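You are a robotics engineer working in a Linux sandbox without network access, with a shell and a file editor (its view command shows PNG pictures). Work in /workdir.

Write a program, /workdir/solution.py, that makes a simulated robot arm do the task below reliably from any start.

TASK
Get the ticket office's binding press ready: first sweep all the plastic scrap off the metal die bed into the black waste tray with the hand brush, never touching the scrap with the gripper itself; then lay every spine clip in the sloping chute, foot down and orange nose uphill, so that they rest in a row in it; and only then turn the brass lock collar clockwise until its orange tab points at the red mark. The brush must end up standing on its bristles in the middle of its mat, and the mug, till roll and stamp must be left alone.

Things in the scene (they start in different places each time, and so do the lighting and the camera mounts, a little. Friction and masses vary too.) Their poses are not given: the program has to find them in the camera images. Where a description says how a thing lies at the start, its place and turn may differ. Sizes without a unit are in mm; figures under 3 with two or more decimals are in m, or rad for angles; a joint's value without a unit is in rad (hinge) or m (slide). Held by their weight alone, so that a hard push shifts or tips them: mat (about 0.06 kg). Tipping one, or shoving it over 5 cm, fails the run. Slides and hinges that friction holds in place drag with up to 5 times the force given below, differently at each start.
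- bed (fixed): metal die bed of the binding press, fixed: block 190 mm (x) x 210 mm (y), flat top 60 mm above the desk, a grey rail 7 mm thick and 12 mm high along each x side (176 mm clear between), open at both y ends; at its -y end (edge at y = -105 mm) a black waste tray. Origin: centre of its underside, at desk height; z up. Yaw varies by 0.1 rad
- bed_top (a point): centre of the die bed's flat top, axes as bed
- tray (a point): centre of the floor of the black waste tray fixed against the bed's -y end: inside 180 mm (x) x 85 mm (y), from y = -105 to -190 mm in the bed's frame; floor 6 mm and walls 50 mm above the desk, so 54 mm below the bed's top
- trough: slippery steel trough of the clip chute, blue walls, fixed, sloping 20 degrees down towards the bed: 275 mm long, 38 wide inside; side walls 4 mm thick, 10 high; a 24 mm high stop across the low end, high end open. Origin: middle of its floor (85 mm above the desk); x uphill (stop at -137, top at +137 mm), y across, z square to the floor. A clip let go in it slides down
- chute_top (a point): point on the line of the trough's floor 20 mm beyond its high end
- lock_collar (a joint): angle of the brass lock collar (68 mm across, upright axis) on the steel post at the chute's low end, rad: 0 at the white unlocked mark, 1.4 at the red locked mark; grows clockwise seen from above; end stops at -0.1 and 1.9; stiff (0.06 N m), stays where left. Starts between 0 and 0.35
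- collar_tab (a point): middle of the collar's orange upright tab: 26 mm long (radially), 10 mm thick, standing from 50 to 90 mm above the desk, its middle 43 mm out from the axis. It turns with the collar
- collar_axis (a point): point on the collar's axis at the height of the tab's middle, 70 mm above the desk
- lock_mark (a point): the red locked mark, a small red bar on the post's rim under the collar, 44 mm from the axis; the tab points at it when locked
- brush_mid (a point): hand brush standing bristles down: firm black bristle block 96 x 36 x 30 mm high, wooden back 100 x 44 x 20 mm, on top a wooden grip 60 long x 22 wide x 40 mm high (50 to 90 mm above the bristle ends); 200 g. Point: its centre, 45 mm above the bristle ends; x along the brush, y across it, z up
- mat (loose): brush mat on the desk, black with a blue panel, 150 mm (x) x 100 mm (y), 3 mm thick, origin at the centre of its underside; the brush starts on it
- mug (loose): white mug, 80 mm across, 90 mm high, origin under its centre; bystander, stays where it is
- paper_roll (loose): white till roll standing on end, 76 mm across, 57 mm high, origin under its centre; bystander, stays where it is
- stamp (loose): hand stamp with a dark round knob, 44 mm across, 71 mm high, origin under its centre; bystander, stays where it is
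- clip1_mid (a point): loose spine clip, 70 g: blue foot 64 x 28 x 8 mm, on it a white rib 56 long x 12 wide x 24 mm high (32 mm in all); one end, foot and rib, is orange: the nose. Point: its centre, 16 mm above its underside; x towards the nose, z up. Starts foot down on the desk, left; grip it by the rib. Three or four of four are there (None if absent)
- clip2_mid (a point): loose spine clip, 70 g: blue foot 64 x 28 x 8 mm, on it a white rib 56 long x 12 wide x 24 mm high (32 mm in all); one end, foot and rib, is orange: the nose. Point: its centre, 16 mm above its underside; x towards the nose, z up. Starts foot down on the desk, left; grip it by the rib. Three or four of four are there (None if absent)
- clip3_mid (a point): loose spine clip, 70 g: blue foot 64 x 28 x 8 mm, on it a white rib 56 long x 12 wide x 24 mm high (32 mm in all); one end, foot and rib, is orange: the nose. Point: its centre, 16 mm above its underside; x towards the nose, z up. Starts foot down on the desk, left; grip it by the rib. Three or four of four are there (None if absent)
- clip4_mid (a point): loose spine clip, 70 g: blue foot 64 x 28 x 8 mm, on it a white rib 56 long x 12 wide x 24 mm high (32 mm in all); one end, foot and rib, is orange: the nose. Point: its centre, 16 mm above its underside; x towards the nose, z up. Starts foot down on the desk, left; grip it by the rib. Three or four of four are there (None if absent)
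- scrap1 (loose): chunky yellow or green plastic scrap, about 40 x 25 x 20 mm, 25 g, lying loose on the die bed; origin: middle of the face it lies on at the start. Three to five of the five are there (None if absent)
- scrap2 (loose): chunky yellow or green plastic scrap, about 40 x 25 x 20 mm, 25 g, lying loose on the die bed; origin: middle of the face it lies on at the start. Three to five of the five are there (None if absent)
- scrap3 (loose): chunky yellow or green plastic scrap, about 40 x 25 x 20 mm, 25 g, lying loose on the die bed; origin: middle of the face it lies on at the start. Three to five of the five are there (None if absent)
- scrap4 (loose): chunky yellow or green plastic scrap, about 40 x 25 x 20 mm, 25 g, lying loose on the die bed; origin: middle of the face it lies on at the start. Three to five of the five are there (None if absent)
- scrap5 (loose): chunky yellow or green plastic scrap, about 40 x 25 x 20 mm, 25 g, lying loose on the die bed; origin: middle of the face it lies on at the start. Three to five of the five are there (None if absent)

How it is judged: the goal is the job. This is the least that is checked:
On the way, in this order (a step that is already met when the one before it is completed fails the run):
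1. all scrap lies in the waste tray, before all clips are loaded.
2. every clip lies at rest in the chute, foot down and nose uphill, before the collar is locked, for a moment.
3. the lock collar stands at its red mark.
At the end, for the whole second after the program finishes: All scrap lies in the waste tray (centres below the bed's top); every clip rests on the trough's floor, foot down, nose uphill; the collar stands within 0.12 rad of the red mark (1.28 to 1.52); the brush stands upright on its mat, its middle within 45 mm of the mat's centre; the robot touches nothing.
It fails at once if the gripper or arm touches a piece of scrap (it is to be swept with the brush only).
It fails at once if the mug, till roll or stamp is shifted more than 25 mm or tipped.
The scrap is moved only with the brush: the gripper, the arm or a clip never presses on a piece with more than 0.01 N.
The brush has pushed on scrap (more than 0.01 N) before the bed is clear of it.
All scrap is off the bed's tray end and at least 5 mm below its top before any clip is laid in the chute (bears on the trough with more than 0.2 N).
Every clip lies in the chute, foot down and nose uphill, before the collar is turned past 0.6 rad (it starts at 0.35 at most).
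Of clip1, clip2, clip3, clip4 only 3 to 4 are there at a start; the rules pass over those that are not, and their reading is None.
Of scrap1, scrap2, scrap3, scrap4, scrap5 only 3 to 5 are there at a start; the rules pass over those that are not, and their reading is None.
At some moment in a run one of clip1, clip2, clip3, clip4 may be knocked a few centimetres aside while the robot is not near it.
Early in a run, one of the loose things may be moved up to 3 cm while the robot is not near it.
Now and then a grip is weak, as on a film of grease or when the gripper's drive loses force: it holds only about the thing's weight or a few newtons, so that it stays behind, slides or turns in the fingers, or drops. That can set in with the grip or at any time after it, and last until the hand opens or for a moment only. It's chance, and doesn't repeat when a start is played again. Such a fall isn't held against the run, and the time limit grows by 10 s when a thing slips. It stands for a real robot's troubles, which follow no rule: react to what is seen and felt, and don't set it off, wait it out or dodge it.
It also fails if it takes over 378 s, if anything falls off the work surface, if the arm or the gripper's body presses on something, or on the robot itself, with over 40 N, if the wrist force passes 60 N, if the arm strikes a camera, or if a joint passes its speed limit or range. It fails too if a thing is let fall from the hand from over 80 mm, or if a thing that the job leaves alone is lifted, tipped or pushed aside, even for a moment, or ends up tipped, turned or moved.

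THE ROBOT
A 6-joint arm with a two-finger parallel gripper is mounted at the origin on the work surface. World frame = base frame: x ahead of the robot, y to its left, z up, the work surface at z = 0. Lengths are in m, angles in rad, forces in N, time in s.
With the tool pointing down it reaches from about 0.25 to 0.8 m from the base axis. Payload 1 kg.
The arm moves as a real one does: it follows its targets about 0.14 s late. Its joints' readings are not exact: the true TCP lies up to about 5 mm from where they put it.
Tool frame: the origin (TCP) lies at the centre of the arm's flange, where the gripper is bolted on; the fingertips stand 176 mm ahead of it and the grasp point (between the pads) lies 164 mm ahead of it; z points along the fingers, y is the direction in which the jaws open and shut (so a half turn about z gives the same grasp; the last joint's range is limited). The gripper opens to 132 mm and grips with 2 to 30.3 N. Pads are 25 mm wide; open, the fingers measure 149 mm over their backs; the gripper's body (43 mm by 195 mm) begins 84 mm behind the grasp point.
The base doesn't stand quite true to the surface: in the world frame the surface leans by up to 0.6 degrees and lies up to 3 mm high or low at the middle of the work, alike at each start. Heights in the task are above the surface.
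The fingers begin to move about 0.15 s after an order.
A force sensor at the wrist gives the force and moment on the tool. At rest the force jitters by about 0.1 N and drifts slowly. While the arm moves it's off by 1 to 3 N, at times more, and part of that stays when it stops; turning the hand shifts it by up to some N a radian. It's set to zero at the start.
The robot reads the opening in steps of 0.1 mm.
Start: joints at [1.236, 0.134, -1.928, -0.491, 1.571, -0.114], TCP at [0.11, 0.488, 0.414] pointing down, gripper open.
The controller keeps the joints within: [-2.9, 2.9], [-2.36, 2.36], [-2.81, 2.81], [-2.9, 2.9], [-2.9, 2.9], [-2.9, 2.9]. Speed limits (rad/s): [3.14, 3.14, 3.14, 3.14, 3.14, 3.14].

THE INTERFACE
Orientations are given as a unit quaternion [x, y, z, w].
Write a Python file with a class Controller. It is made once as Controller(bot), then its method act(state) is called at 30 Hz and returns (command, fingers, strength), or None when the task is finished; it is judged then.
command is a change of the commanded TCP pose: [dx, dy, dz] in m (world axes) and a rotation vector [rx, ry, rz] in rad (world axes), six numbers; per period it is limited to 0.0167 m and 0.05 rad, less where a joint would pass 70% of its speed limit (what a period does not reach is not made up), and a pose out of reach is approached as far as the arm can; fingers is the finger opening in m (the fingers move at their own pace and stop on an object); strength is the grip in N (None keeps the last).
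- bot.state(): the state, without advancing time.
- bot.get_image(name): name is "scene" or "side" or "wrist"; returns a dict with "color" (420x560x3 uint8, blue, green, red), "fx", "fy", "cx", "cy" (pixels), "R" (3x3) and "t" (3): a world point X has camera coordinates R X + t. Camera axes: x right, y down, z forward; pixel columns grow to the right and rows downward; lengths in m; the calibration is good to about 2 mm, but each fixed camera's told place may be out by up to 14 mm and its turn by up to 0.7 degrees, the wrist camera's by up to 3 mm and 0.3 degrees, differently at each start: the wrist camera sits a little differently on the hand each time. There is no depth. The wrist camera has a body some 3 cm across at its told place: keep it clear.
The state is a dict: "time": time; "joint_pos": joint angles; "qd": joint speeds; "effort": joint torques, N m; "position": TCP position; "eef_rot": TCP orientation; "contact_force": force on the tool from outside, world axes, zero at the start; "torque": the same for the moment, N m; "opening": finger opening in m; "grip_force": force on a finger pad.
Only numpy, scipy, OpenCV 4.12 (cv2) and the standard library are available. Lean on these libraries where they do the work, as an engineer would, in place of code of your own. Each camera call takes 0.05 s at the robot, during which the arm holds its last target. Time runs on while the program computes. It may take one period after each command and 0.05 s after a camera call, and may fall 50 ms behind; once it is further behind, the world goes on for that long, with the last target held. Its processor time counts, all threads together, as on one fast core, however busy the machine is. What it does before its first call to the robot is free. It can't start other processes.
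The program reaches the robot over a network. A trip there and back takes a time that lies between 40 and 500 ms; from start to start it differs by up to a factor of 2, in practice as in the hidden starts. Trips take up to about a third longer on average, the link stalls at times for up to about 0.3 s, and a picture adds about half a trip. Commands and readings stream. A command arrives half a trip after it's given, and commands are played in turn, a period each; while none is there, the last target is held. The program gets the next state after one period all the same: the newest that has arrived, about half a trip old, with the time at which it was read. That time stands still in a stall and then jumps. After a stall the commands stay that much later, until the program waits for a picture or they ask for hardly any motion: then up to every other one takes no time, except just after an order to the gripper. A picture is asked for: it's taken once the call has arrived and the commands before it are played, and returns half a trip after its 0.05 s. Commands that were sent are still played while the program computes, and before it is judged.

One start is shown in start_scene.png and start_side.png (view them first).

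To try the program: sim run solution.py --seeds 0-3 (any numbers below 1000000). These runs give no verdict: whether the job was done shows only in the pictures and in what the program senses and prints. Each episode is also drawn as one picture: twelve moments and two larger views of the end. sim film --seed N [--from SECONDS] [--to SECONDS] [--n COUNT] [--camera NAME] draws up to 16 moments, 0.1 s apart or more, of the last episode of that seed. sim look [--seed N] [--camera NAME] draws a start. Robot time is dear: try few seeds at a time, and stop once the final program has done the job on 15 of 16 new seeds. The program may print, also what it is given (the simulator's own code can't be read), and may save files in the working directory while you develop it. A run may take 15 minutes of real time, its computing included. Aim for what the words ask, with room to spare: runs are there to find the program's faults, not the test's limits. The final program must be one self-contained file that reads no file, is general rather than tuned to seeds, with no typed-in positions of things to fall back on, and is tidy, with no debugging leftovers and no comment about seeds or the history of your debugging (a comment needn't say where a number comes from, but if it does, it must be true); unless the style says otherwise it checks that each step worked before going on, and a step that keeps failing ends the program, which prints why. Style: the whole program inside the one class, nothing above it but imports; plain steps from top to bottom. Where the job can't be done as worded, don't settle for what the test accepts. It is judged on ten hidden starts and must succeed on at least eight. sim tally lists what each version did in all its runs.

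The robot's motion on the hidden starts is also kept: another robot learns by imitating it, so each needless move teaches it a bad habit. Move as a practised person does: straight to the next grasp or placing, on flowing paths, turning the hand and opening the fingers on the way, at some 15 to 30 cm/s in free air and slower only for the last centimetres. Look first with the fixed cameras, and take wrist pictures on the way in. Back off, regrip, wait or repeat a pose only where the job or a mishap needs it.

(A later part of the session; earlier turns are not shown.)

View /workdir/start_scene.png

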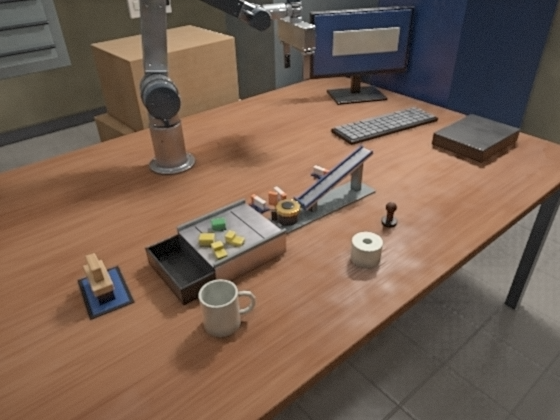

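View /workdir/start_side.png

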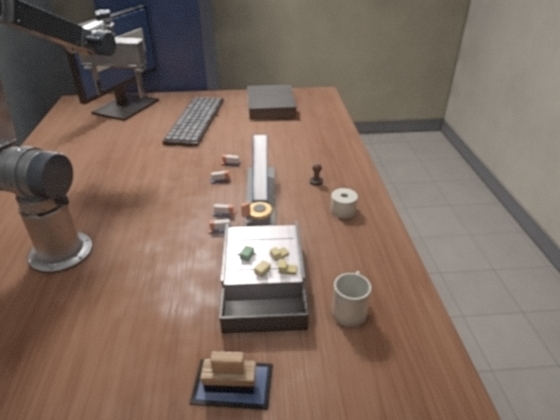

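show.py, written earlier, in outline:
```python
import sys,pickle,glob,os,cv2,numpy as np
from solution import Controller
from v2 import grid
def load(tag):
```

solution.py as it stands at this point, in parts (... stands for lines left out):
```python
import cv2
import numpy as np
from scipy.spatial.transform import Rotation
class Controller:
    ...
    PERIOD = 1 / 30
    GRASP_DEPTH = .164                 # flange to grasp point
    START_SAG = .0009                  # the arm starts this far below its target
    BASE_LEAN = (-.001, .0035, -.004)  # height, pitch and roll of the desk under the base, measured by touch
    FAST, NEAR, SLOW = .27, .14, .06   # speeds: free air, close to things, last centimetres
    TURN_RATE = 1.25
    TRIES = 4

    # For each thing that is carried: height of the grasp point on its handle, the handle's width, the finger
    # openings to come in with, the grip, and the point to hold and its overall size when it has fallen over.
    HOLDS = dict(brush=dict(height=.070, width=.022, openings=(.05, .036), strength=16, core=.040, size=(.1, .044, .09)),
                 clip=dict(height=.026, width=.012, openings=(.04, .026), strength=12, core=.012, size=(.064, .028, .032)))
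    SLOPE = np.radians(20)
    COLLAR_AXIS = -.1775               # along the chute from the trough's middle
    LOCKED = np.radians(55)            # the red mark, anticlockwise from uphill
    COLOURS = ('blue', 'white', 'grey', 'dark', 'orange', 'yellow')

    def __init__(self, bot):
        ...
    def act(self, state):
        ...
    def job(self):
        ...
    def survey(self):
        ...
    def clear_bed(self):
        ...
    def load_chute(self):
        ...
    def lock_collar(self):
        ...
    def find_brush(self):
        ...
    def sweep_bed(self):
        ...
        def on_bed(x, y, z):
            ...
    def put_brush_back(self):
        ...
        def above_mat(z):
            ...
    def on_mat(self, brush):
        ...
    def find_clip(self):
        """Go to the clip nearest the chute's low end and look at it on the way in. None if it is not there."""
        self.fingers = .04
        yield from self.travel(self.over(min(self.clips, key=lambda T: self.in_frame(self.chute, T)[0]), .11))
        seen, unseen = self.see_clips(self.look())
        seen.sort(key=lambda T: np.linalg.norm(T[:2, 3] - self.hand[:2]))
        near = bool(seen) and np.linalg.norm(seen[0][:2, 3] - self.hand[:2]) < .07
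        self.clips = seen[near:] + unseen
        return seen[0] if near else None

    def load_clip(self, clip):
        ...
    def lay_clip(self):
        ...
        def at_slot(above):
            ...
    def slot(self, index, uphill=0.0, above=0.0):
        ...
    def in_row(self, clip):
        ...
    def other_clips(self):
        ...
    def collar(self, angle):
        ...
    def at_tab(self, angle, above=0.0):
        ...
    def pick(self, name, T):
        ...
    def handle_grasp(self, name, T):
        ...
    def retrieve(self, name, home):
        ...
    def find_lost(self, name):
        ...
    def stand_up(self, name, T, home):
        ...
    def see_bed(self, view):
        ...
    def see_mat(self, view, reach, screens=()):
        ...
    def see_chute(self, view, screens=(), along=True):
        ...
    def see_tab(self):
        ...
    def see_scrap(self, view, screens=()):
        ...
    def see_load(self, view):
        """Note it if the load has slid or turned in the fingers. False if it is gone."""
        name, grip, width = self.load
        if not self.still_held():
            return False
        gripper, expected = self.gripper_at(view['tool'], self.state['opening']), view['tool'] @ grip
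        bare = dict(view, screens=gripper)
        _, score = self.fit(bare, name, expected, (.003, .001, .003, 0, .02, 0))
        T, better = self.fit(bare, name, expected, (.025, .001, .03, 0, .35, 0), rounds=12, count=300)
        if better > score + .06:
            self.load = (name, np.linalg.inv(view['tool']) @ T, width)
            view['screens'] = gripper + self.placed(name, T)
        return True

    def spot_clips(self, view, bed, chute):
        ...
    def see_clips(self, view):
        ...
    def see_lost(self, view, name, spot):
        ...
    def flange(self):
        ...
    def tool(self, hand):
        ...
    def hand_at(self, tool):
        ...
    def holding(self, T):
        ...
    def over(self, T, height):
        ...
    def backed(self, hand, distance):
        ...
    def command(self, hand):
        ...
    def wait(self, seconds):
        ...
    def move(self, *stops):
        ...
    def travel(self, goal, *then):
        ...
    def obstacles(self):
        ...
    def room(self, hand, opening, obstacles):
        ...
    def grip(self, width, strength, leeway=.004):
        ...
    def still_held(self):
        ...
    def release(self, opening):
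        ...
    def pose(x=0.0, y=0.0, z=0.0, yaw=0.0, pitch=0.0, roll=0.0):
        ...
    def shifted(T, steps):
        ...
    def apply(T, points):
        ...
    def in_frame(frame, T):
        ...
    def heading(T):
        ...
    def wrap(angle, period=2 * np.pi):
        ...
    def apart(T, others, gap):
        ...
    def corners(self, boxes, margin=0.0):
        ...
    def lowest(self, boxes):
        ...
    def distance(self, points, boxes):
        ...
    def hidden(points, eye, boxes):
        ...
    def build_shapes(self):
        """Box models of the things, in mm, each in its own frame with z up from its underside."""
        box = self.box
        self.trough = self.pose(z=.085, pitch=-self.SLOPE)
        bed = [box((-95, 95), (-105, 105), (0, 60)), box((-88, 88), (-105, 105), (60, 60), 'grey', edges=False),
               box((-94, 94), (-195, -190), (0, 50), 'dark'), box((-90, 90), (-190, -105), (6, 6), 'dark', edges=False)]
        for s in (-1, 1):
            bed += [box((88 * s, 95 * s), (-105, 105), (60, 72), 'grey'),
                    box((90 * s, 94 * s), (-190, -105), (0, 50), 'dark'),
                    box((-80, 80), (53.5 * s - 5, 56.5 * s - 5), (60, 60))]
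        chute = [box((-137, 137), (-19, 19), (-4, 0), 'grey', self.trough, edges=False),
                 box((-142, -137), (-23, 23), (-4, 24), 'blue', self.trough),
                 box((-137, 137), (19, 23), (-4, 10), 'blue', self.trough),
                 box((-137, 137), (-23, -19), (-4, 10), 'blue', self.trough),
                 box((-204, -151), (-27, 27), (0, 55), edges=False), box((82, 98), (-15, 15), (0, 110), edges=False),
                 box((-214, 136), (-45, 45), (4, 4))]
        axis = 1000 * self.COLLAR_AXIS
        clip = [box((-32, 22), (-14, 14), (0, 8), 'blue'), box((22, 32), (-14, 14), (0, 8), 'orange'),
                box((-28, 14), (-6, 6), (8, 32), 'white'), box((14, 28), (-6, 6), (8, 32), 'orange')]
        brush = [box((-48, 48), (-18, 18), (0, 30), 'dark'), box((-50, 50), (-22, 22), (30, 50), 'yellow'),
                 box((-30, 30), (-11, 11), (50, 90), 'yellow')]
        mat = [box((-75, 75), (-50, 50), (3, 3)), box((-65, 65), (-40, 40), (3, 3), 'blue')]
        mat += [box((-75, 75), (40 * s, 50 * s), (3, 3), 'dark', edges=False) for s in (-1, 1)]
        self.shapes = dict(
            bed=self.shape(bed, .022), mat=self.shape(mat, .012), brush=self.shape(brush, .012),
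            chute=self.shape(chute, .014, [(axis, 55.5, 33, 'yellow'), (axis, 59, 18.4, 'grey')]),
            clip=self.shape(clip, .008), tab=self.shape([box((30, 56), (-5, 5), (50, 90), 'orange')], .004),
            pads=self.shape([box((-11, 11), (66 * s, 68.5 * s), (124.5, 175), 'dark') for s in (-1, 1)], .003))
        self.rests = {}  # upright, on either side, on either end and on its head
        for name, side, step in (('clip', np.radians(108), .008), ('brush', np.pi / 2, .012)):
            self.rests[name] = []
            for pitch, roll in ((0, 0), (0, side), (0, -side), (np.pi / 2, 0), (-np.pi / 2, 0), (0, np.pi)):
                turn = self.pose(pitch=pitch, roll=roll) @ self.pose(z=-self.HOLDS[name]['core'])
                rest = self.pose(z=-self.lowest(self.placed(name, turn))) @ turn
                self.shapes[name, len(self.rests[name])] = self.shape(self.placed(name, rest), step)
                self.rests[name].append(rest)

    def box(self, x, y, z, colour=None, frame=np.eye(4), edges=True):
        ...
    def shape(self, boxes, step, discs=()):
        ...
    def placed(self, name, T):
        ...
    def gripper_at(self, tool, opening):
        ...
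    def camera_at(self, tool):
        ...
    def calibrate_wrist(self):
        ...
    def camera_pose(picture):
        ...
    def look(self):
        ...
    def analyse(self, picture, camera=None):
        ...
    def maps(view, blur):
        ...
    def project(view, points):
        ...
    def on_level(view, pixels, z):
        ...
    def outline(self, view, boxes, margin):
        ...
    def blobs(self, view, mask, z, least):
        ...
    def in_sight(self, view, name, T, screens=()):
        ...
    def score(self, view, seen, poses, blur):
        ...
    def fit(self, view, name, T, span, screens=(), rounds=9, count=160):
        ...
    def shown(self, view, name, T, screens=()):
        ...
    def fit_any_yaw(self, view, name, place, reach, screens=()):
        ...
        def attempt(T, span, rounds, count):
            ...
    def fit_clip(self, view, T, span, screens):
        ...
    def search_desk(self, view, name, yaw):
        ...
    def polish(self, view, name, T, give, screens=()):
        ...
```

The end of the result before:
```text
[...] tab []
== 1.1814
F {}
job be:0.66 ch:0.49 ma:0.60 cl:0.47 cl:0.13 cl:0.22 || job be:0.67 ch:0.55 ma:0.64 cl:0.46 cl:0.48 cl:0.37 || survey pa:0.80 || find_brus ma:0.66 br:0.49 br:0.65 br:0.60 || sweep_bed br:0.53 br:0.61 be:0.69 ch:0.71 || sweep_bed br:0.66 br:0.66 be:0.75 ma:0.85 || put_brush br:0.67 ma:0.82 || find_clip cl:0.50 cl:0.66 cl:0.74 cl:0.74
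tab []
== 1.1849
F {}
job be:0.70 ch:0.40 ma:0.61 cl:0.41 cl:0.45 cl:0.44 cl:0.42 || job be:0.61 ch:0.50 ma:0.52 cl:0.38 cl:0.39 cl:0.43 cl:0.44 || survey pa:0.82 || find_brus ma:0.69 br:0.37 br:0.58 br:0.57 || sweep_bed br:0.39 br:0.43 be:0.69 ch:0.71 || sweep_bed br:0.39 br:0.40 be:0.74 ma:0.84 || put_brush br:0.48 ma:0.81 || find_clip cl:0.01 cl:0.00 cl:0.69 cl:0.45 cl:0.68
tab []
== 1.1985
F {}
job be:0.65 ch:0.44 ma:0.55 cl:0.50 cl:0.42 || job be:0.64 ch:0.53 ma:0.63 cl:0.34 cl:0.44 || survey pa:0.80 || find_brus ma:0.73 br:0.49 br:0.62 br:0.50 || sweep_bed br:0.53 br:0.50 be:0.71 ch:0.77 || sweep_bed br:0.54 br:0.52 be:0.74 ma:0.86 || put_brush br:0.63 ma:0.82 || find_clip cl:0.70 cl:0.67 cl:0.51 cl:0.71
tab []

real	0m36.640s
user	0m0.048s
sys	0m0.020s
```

```bash
cd /workdir; sed -i 's/near = bool(seen) and np.linalg.norm(seen\[0\]\[:2, 3\] - self.hand\[:2\]) < .07/near = bool(seen and np.linalg.norm(seen[0][:2, 3] - self.hand[:2]) < .07)/' solution.py
cat >> show.py <<'E'
def restore(p):
    import copy
    class B:
        def state(s): return p['st']
        def get_image(s,n): return p
    c=Controller(B())
    for k,v in p['ctx'].items(): setattr(c,k,copy.deepcopy(v))
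    c.chute_seen=True
    return c
E
cat > t9.py <<'E'
from show import *
from scipy.spatial.transform import Rotation as Ro
import time
O=[]
for t in ['1.2314','1.1814','1.1849','1.1985','1.1785','1.1761','1.1744','1.1488']:
    P,L=load(t)
    for p in P:
        if p['who']=='sweep_bed':
            c=restore(p); v=c.look(); name,grip,_=c.load; ex=v['tool']@grip; bare=dict(v,screens=c.gripper_at(v['tool'],.022))
            o=[]
            for span,kw in[((.003,.001,.003,0,.02,0),{}),((.025,.001,.03,0,.35,0),dict(rounds=12,count=300))]:
                T,s=c.fit(bare,name,ex,span,**kw); d=np.linalg.inv(ex)@T
                o.append('%s %.2f s%.2f'%(d[:3,3]*1000,d[0,2],s))
            print(t,*o)
            img=cv2.resize(p['color'],None,fx=3,fy=3,interpolation=cv2.INTER_CUBIC)
            for q in c.project(v,c.apply(ex,c.in_sight(bare,name,ex)['edge'])): cv2.circle(img,tuple((q*3+1).round().astype(int).tolist()),2,(0,255,0),-1)
            O.append(img[450:1120,680:1080])
cv2.imwrite('z.png',grid(O[:10],5))
t=time.process_time(); g=c.travel(c.hand+[0,-.2,0,0,0]); next(g); print(time.process_time()-t)
c.load=None;t=time.process_time(); c.handle_grasp('clip',c.clips[0]); print(time.process_time()-t)
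E
export OMP_NUM_THREADS=1 OPENBLAS_NUM_THREADS=1; python3 t9.py
```

View /workdir/z.png

```text
1.2314 [-1.  -0.2 -3. ] -0.02 s0.55 [-1.7 -0.3 -9.2] -0.02 s0.57
1.2314 [-0.9 -0.2 -3. ] -0.01 s0.55 [-0.7 -0.4 -8.3] -0.03 s0.58
1.1814 [-2.2 -0.3 -3. ] -0.02 s0.53 [-5.3 -0.4 -7.5] 0.03 s0.61
1.1814 [-0.3 -0.5  2.6] 0.00 s0.66 [-0.3 -0.6  3. ] 0.00 s0.66
1.1849 [ 1.6 -0.2 -3. ] -0.01 s0.39 [ 1.7 -0.4 -8.2] -0.08 s0.43
1.1849 [-0.5 -0.3 -3. ] -0.01 s0.39 [-0.7 -0.2 -6.1] -0.03 s0.40
1.1985 [-2.2 -0.4 -3. ] 0.02 s0.53 [ 8.5 -0.1 -9. ] -0.25 s0.50
1.1985 [-1.6 -0.3 -3. ] 0.02 s0.54 [-1.5 -0.2 -7.1] -0.04 s0.55
1.1785 [-3.  -0.4 -3. ] 0.02 s0.47 [-4.3 -0.5 -5. ] 0.03 s0.50
1.1785 [-3.  -0.5 -3. ] 0.01 s0.53 [-4.1 -0.4 -5.6] 0.02 s0.56
1.1761 [ 0.2 -0.2 -3. ] -0.02 s0.57 [-0.1 -0.4 -5.2] -0.02 s0.57
1.1761 [ 0.5  0.3 -3. ] -0.01 s0.57 [ 0.3  0.1 -4.5] -0.01 s0.58
1.1744 [-1.6  0.1 -3. ] 0.01 s0.57 [-2.2  0.  -5. ] 0.01 s0.57
1.1744 [-2.4 -0.1 -3. ] 0.02 s0.60 [-2.6 -0.3 -3.9] 0.03 s0.61
1.1488 [-0.8 -1.  -3. ] 0.01 s0.54 [ 1.2 -1.  -7.9] -0.04 s0.57
1.1488 [ 1. -1. -3.] -0.02 s0.56 [ 5.6 -0.9 -9.7] -0.15 s0.58
0.02983160000000007
0.0024817669999999126
```

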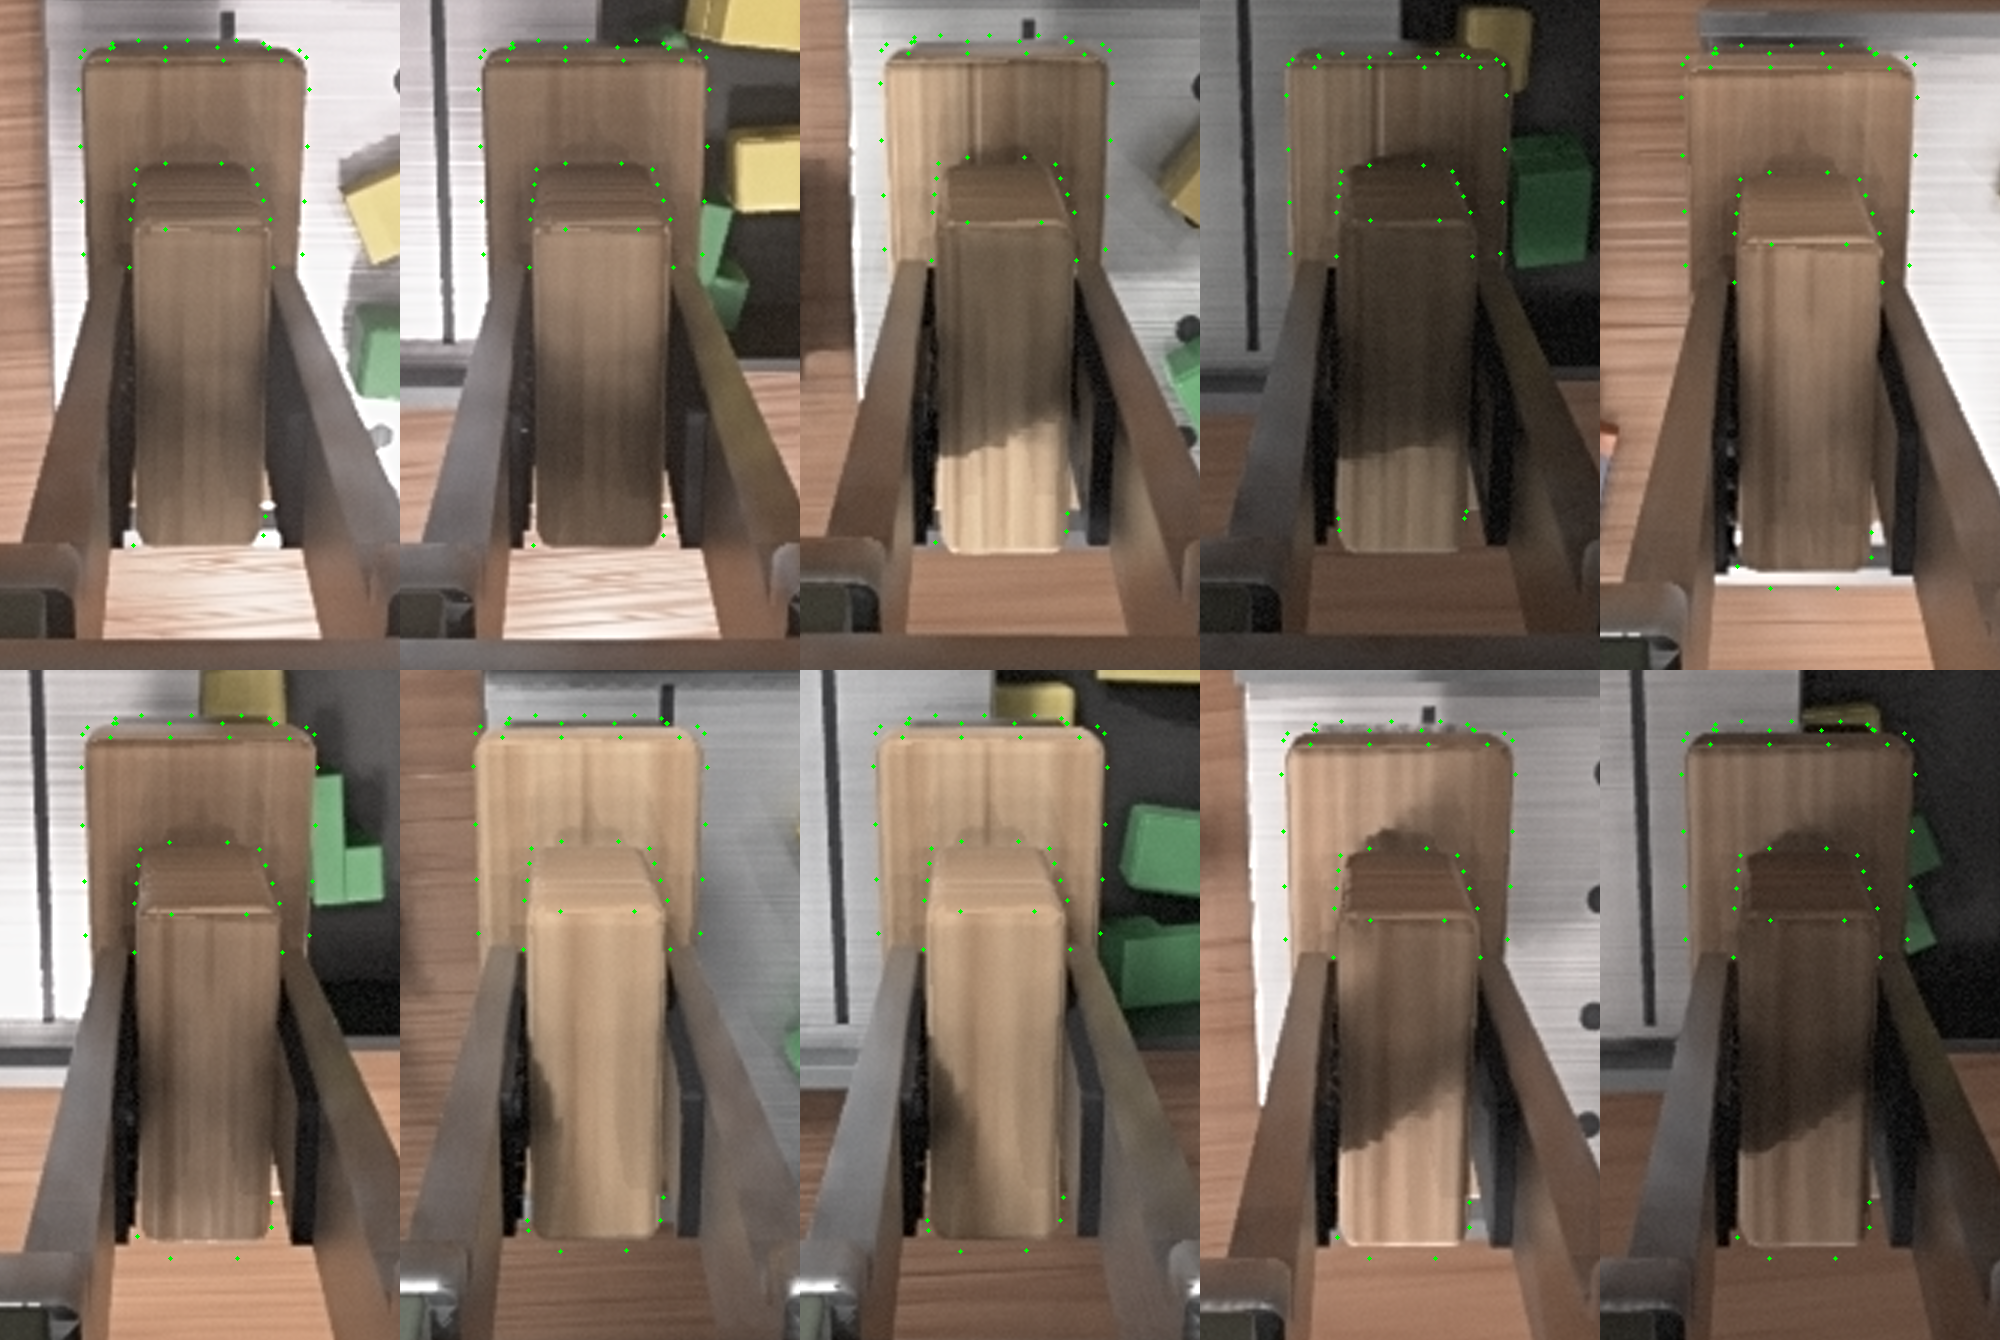

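```bash
cd /workdir; python3 - <<'E'
s=open('solution.py').read()
s=s.replace("""        brush = [box((-48, 48), (-18, 18), (0, 30), 'dark'), box((-50, 50), (-22, 22), (30, 50), 'yellow'),
                 box((-30, 30), (-11, 11), (50, 90), 'yellow')]""","""        brush = [box((-48, 48), (-18, 18), (0, 30), 'dark'),  # the wood is rounded, so it looks a little small
                 box((-49, 49), (-21.2, 21.2), (30, 49), 'yellow'), box((-29, 29), (-10.3, 10.3), (49, 89), 'yellow')]""")
s=s.replace("(.003, .001, .003, 0, .02, 0))","(.004, .001, .005, 0, .05, 0))").replace("strength=16","strength=12")
open('solution.py','w').write(s)
E
sed -i 's/(.003,.001,.003,0,.02,0)/(.004,.001,.005,0,.05,0)/' t9.py
export OMP_NUM_THREADS=1 OPENBLAS_NUM_THREADS=1; python3 t9.py
```

```text
1.2314 [-1.   0.1 -1.3] 0.01 s0.58 [-1.8  0.  -1.1] 0.04 s0.58
1.2314 [-0.5 -0.1 -0.4] 0.03 s0.56 [-0.5 -0.1 -0.8] 0.02 s0.56
1.1814 [-2.1 -0.1 -0.3] 0.02 s0.58 [-6.6 -0.1  2.7] 0.12 s0.71
1.1814 [0.  0.2 5. ] 0.04 s0.63 [ 0.7 -0.1 10. ] 0.03 s0.65
1.1849 [ 1.4 -0.1 -1.6] -0.01 s0.39 [ 2.  -0.  -0.9] -0.02 s0.40
1.1849 [-0.1  0.   1.9] 0.01 s0.40 [-0.1 -0.1  1.4] 0.01 s0.40
1.1985 [-1.2  0.2 -0.1] 0.02 s0.56 [-1.   0.2  0. ] 0.02 s0.56
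1.1985 [-1.2  0.1  0.5] 0.02 s0.57 [-1.2  0.1  0.3] 0.02 s0.57
1.1785 [-3.3 -0.1  0.4] 0.05 s0.50 [-3.4 -0.1  1.3] 0.06 s0.50
1.1785 [-3.6  0.7 -0.6] 0.05 s0.56 [-3.6 -0.   0.8] 0.06 s0.55
1.1761 [ 0.6 -0.2  3.1] 0.02 s0.60 [ 0.6 -0.1  3.1] 0.02 s0.60
1.1761 [0.8 0.  1.1] 0.01 s0.60 [0.8 0.1 1.1] 0.01 s0.59
1.1744 [-1.2  0.3  1.4] 0.04 s0.60 [-1.2  0.3  1.5] 0.04 s0.60
1.1744 [-1.6  0.1  4.1] 0.05 s0.61 [-1.7  0.2  5.3] 0.06 s0.61
1.1488 [ 1.4 -1.  -2.4] -0.00 s0.58 [ 1.4 -1.  -2.5] -0.00 s0.58
1.1488 [ 2.4 -1.   1.2] -0.02 s0.55 [ 2.3 -0.9  1.2] -0.01 s0.55
0.018440104999999818
0.0017020459999996795
```

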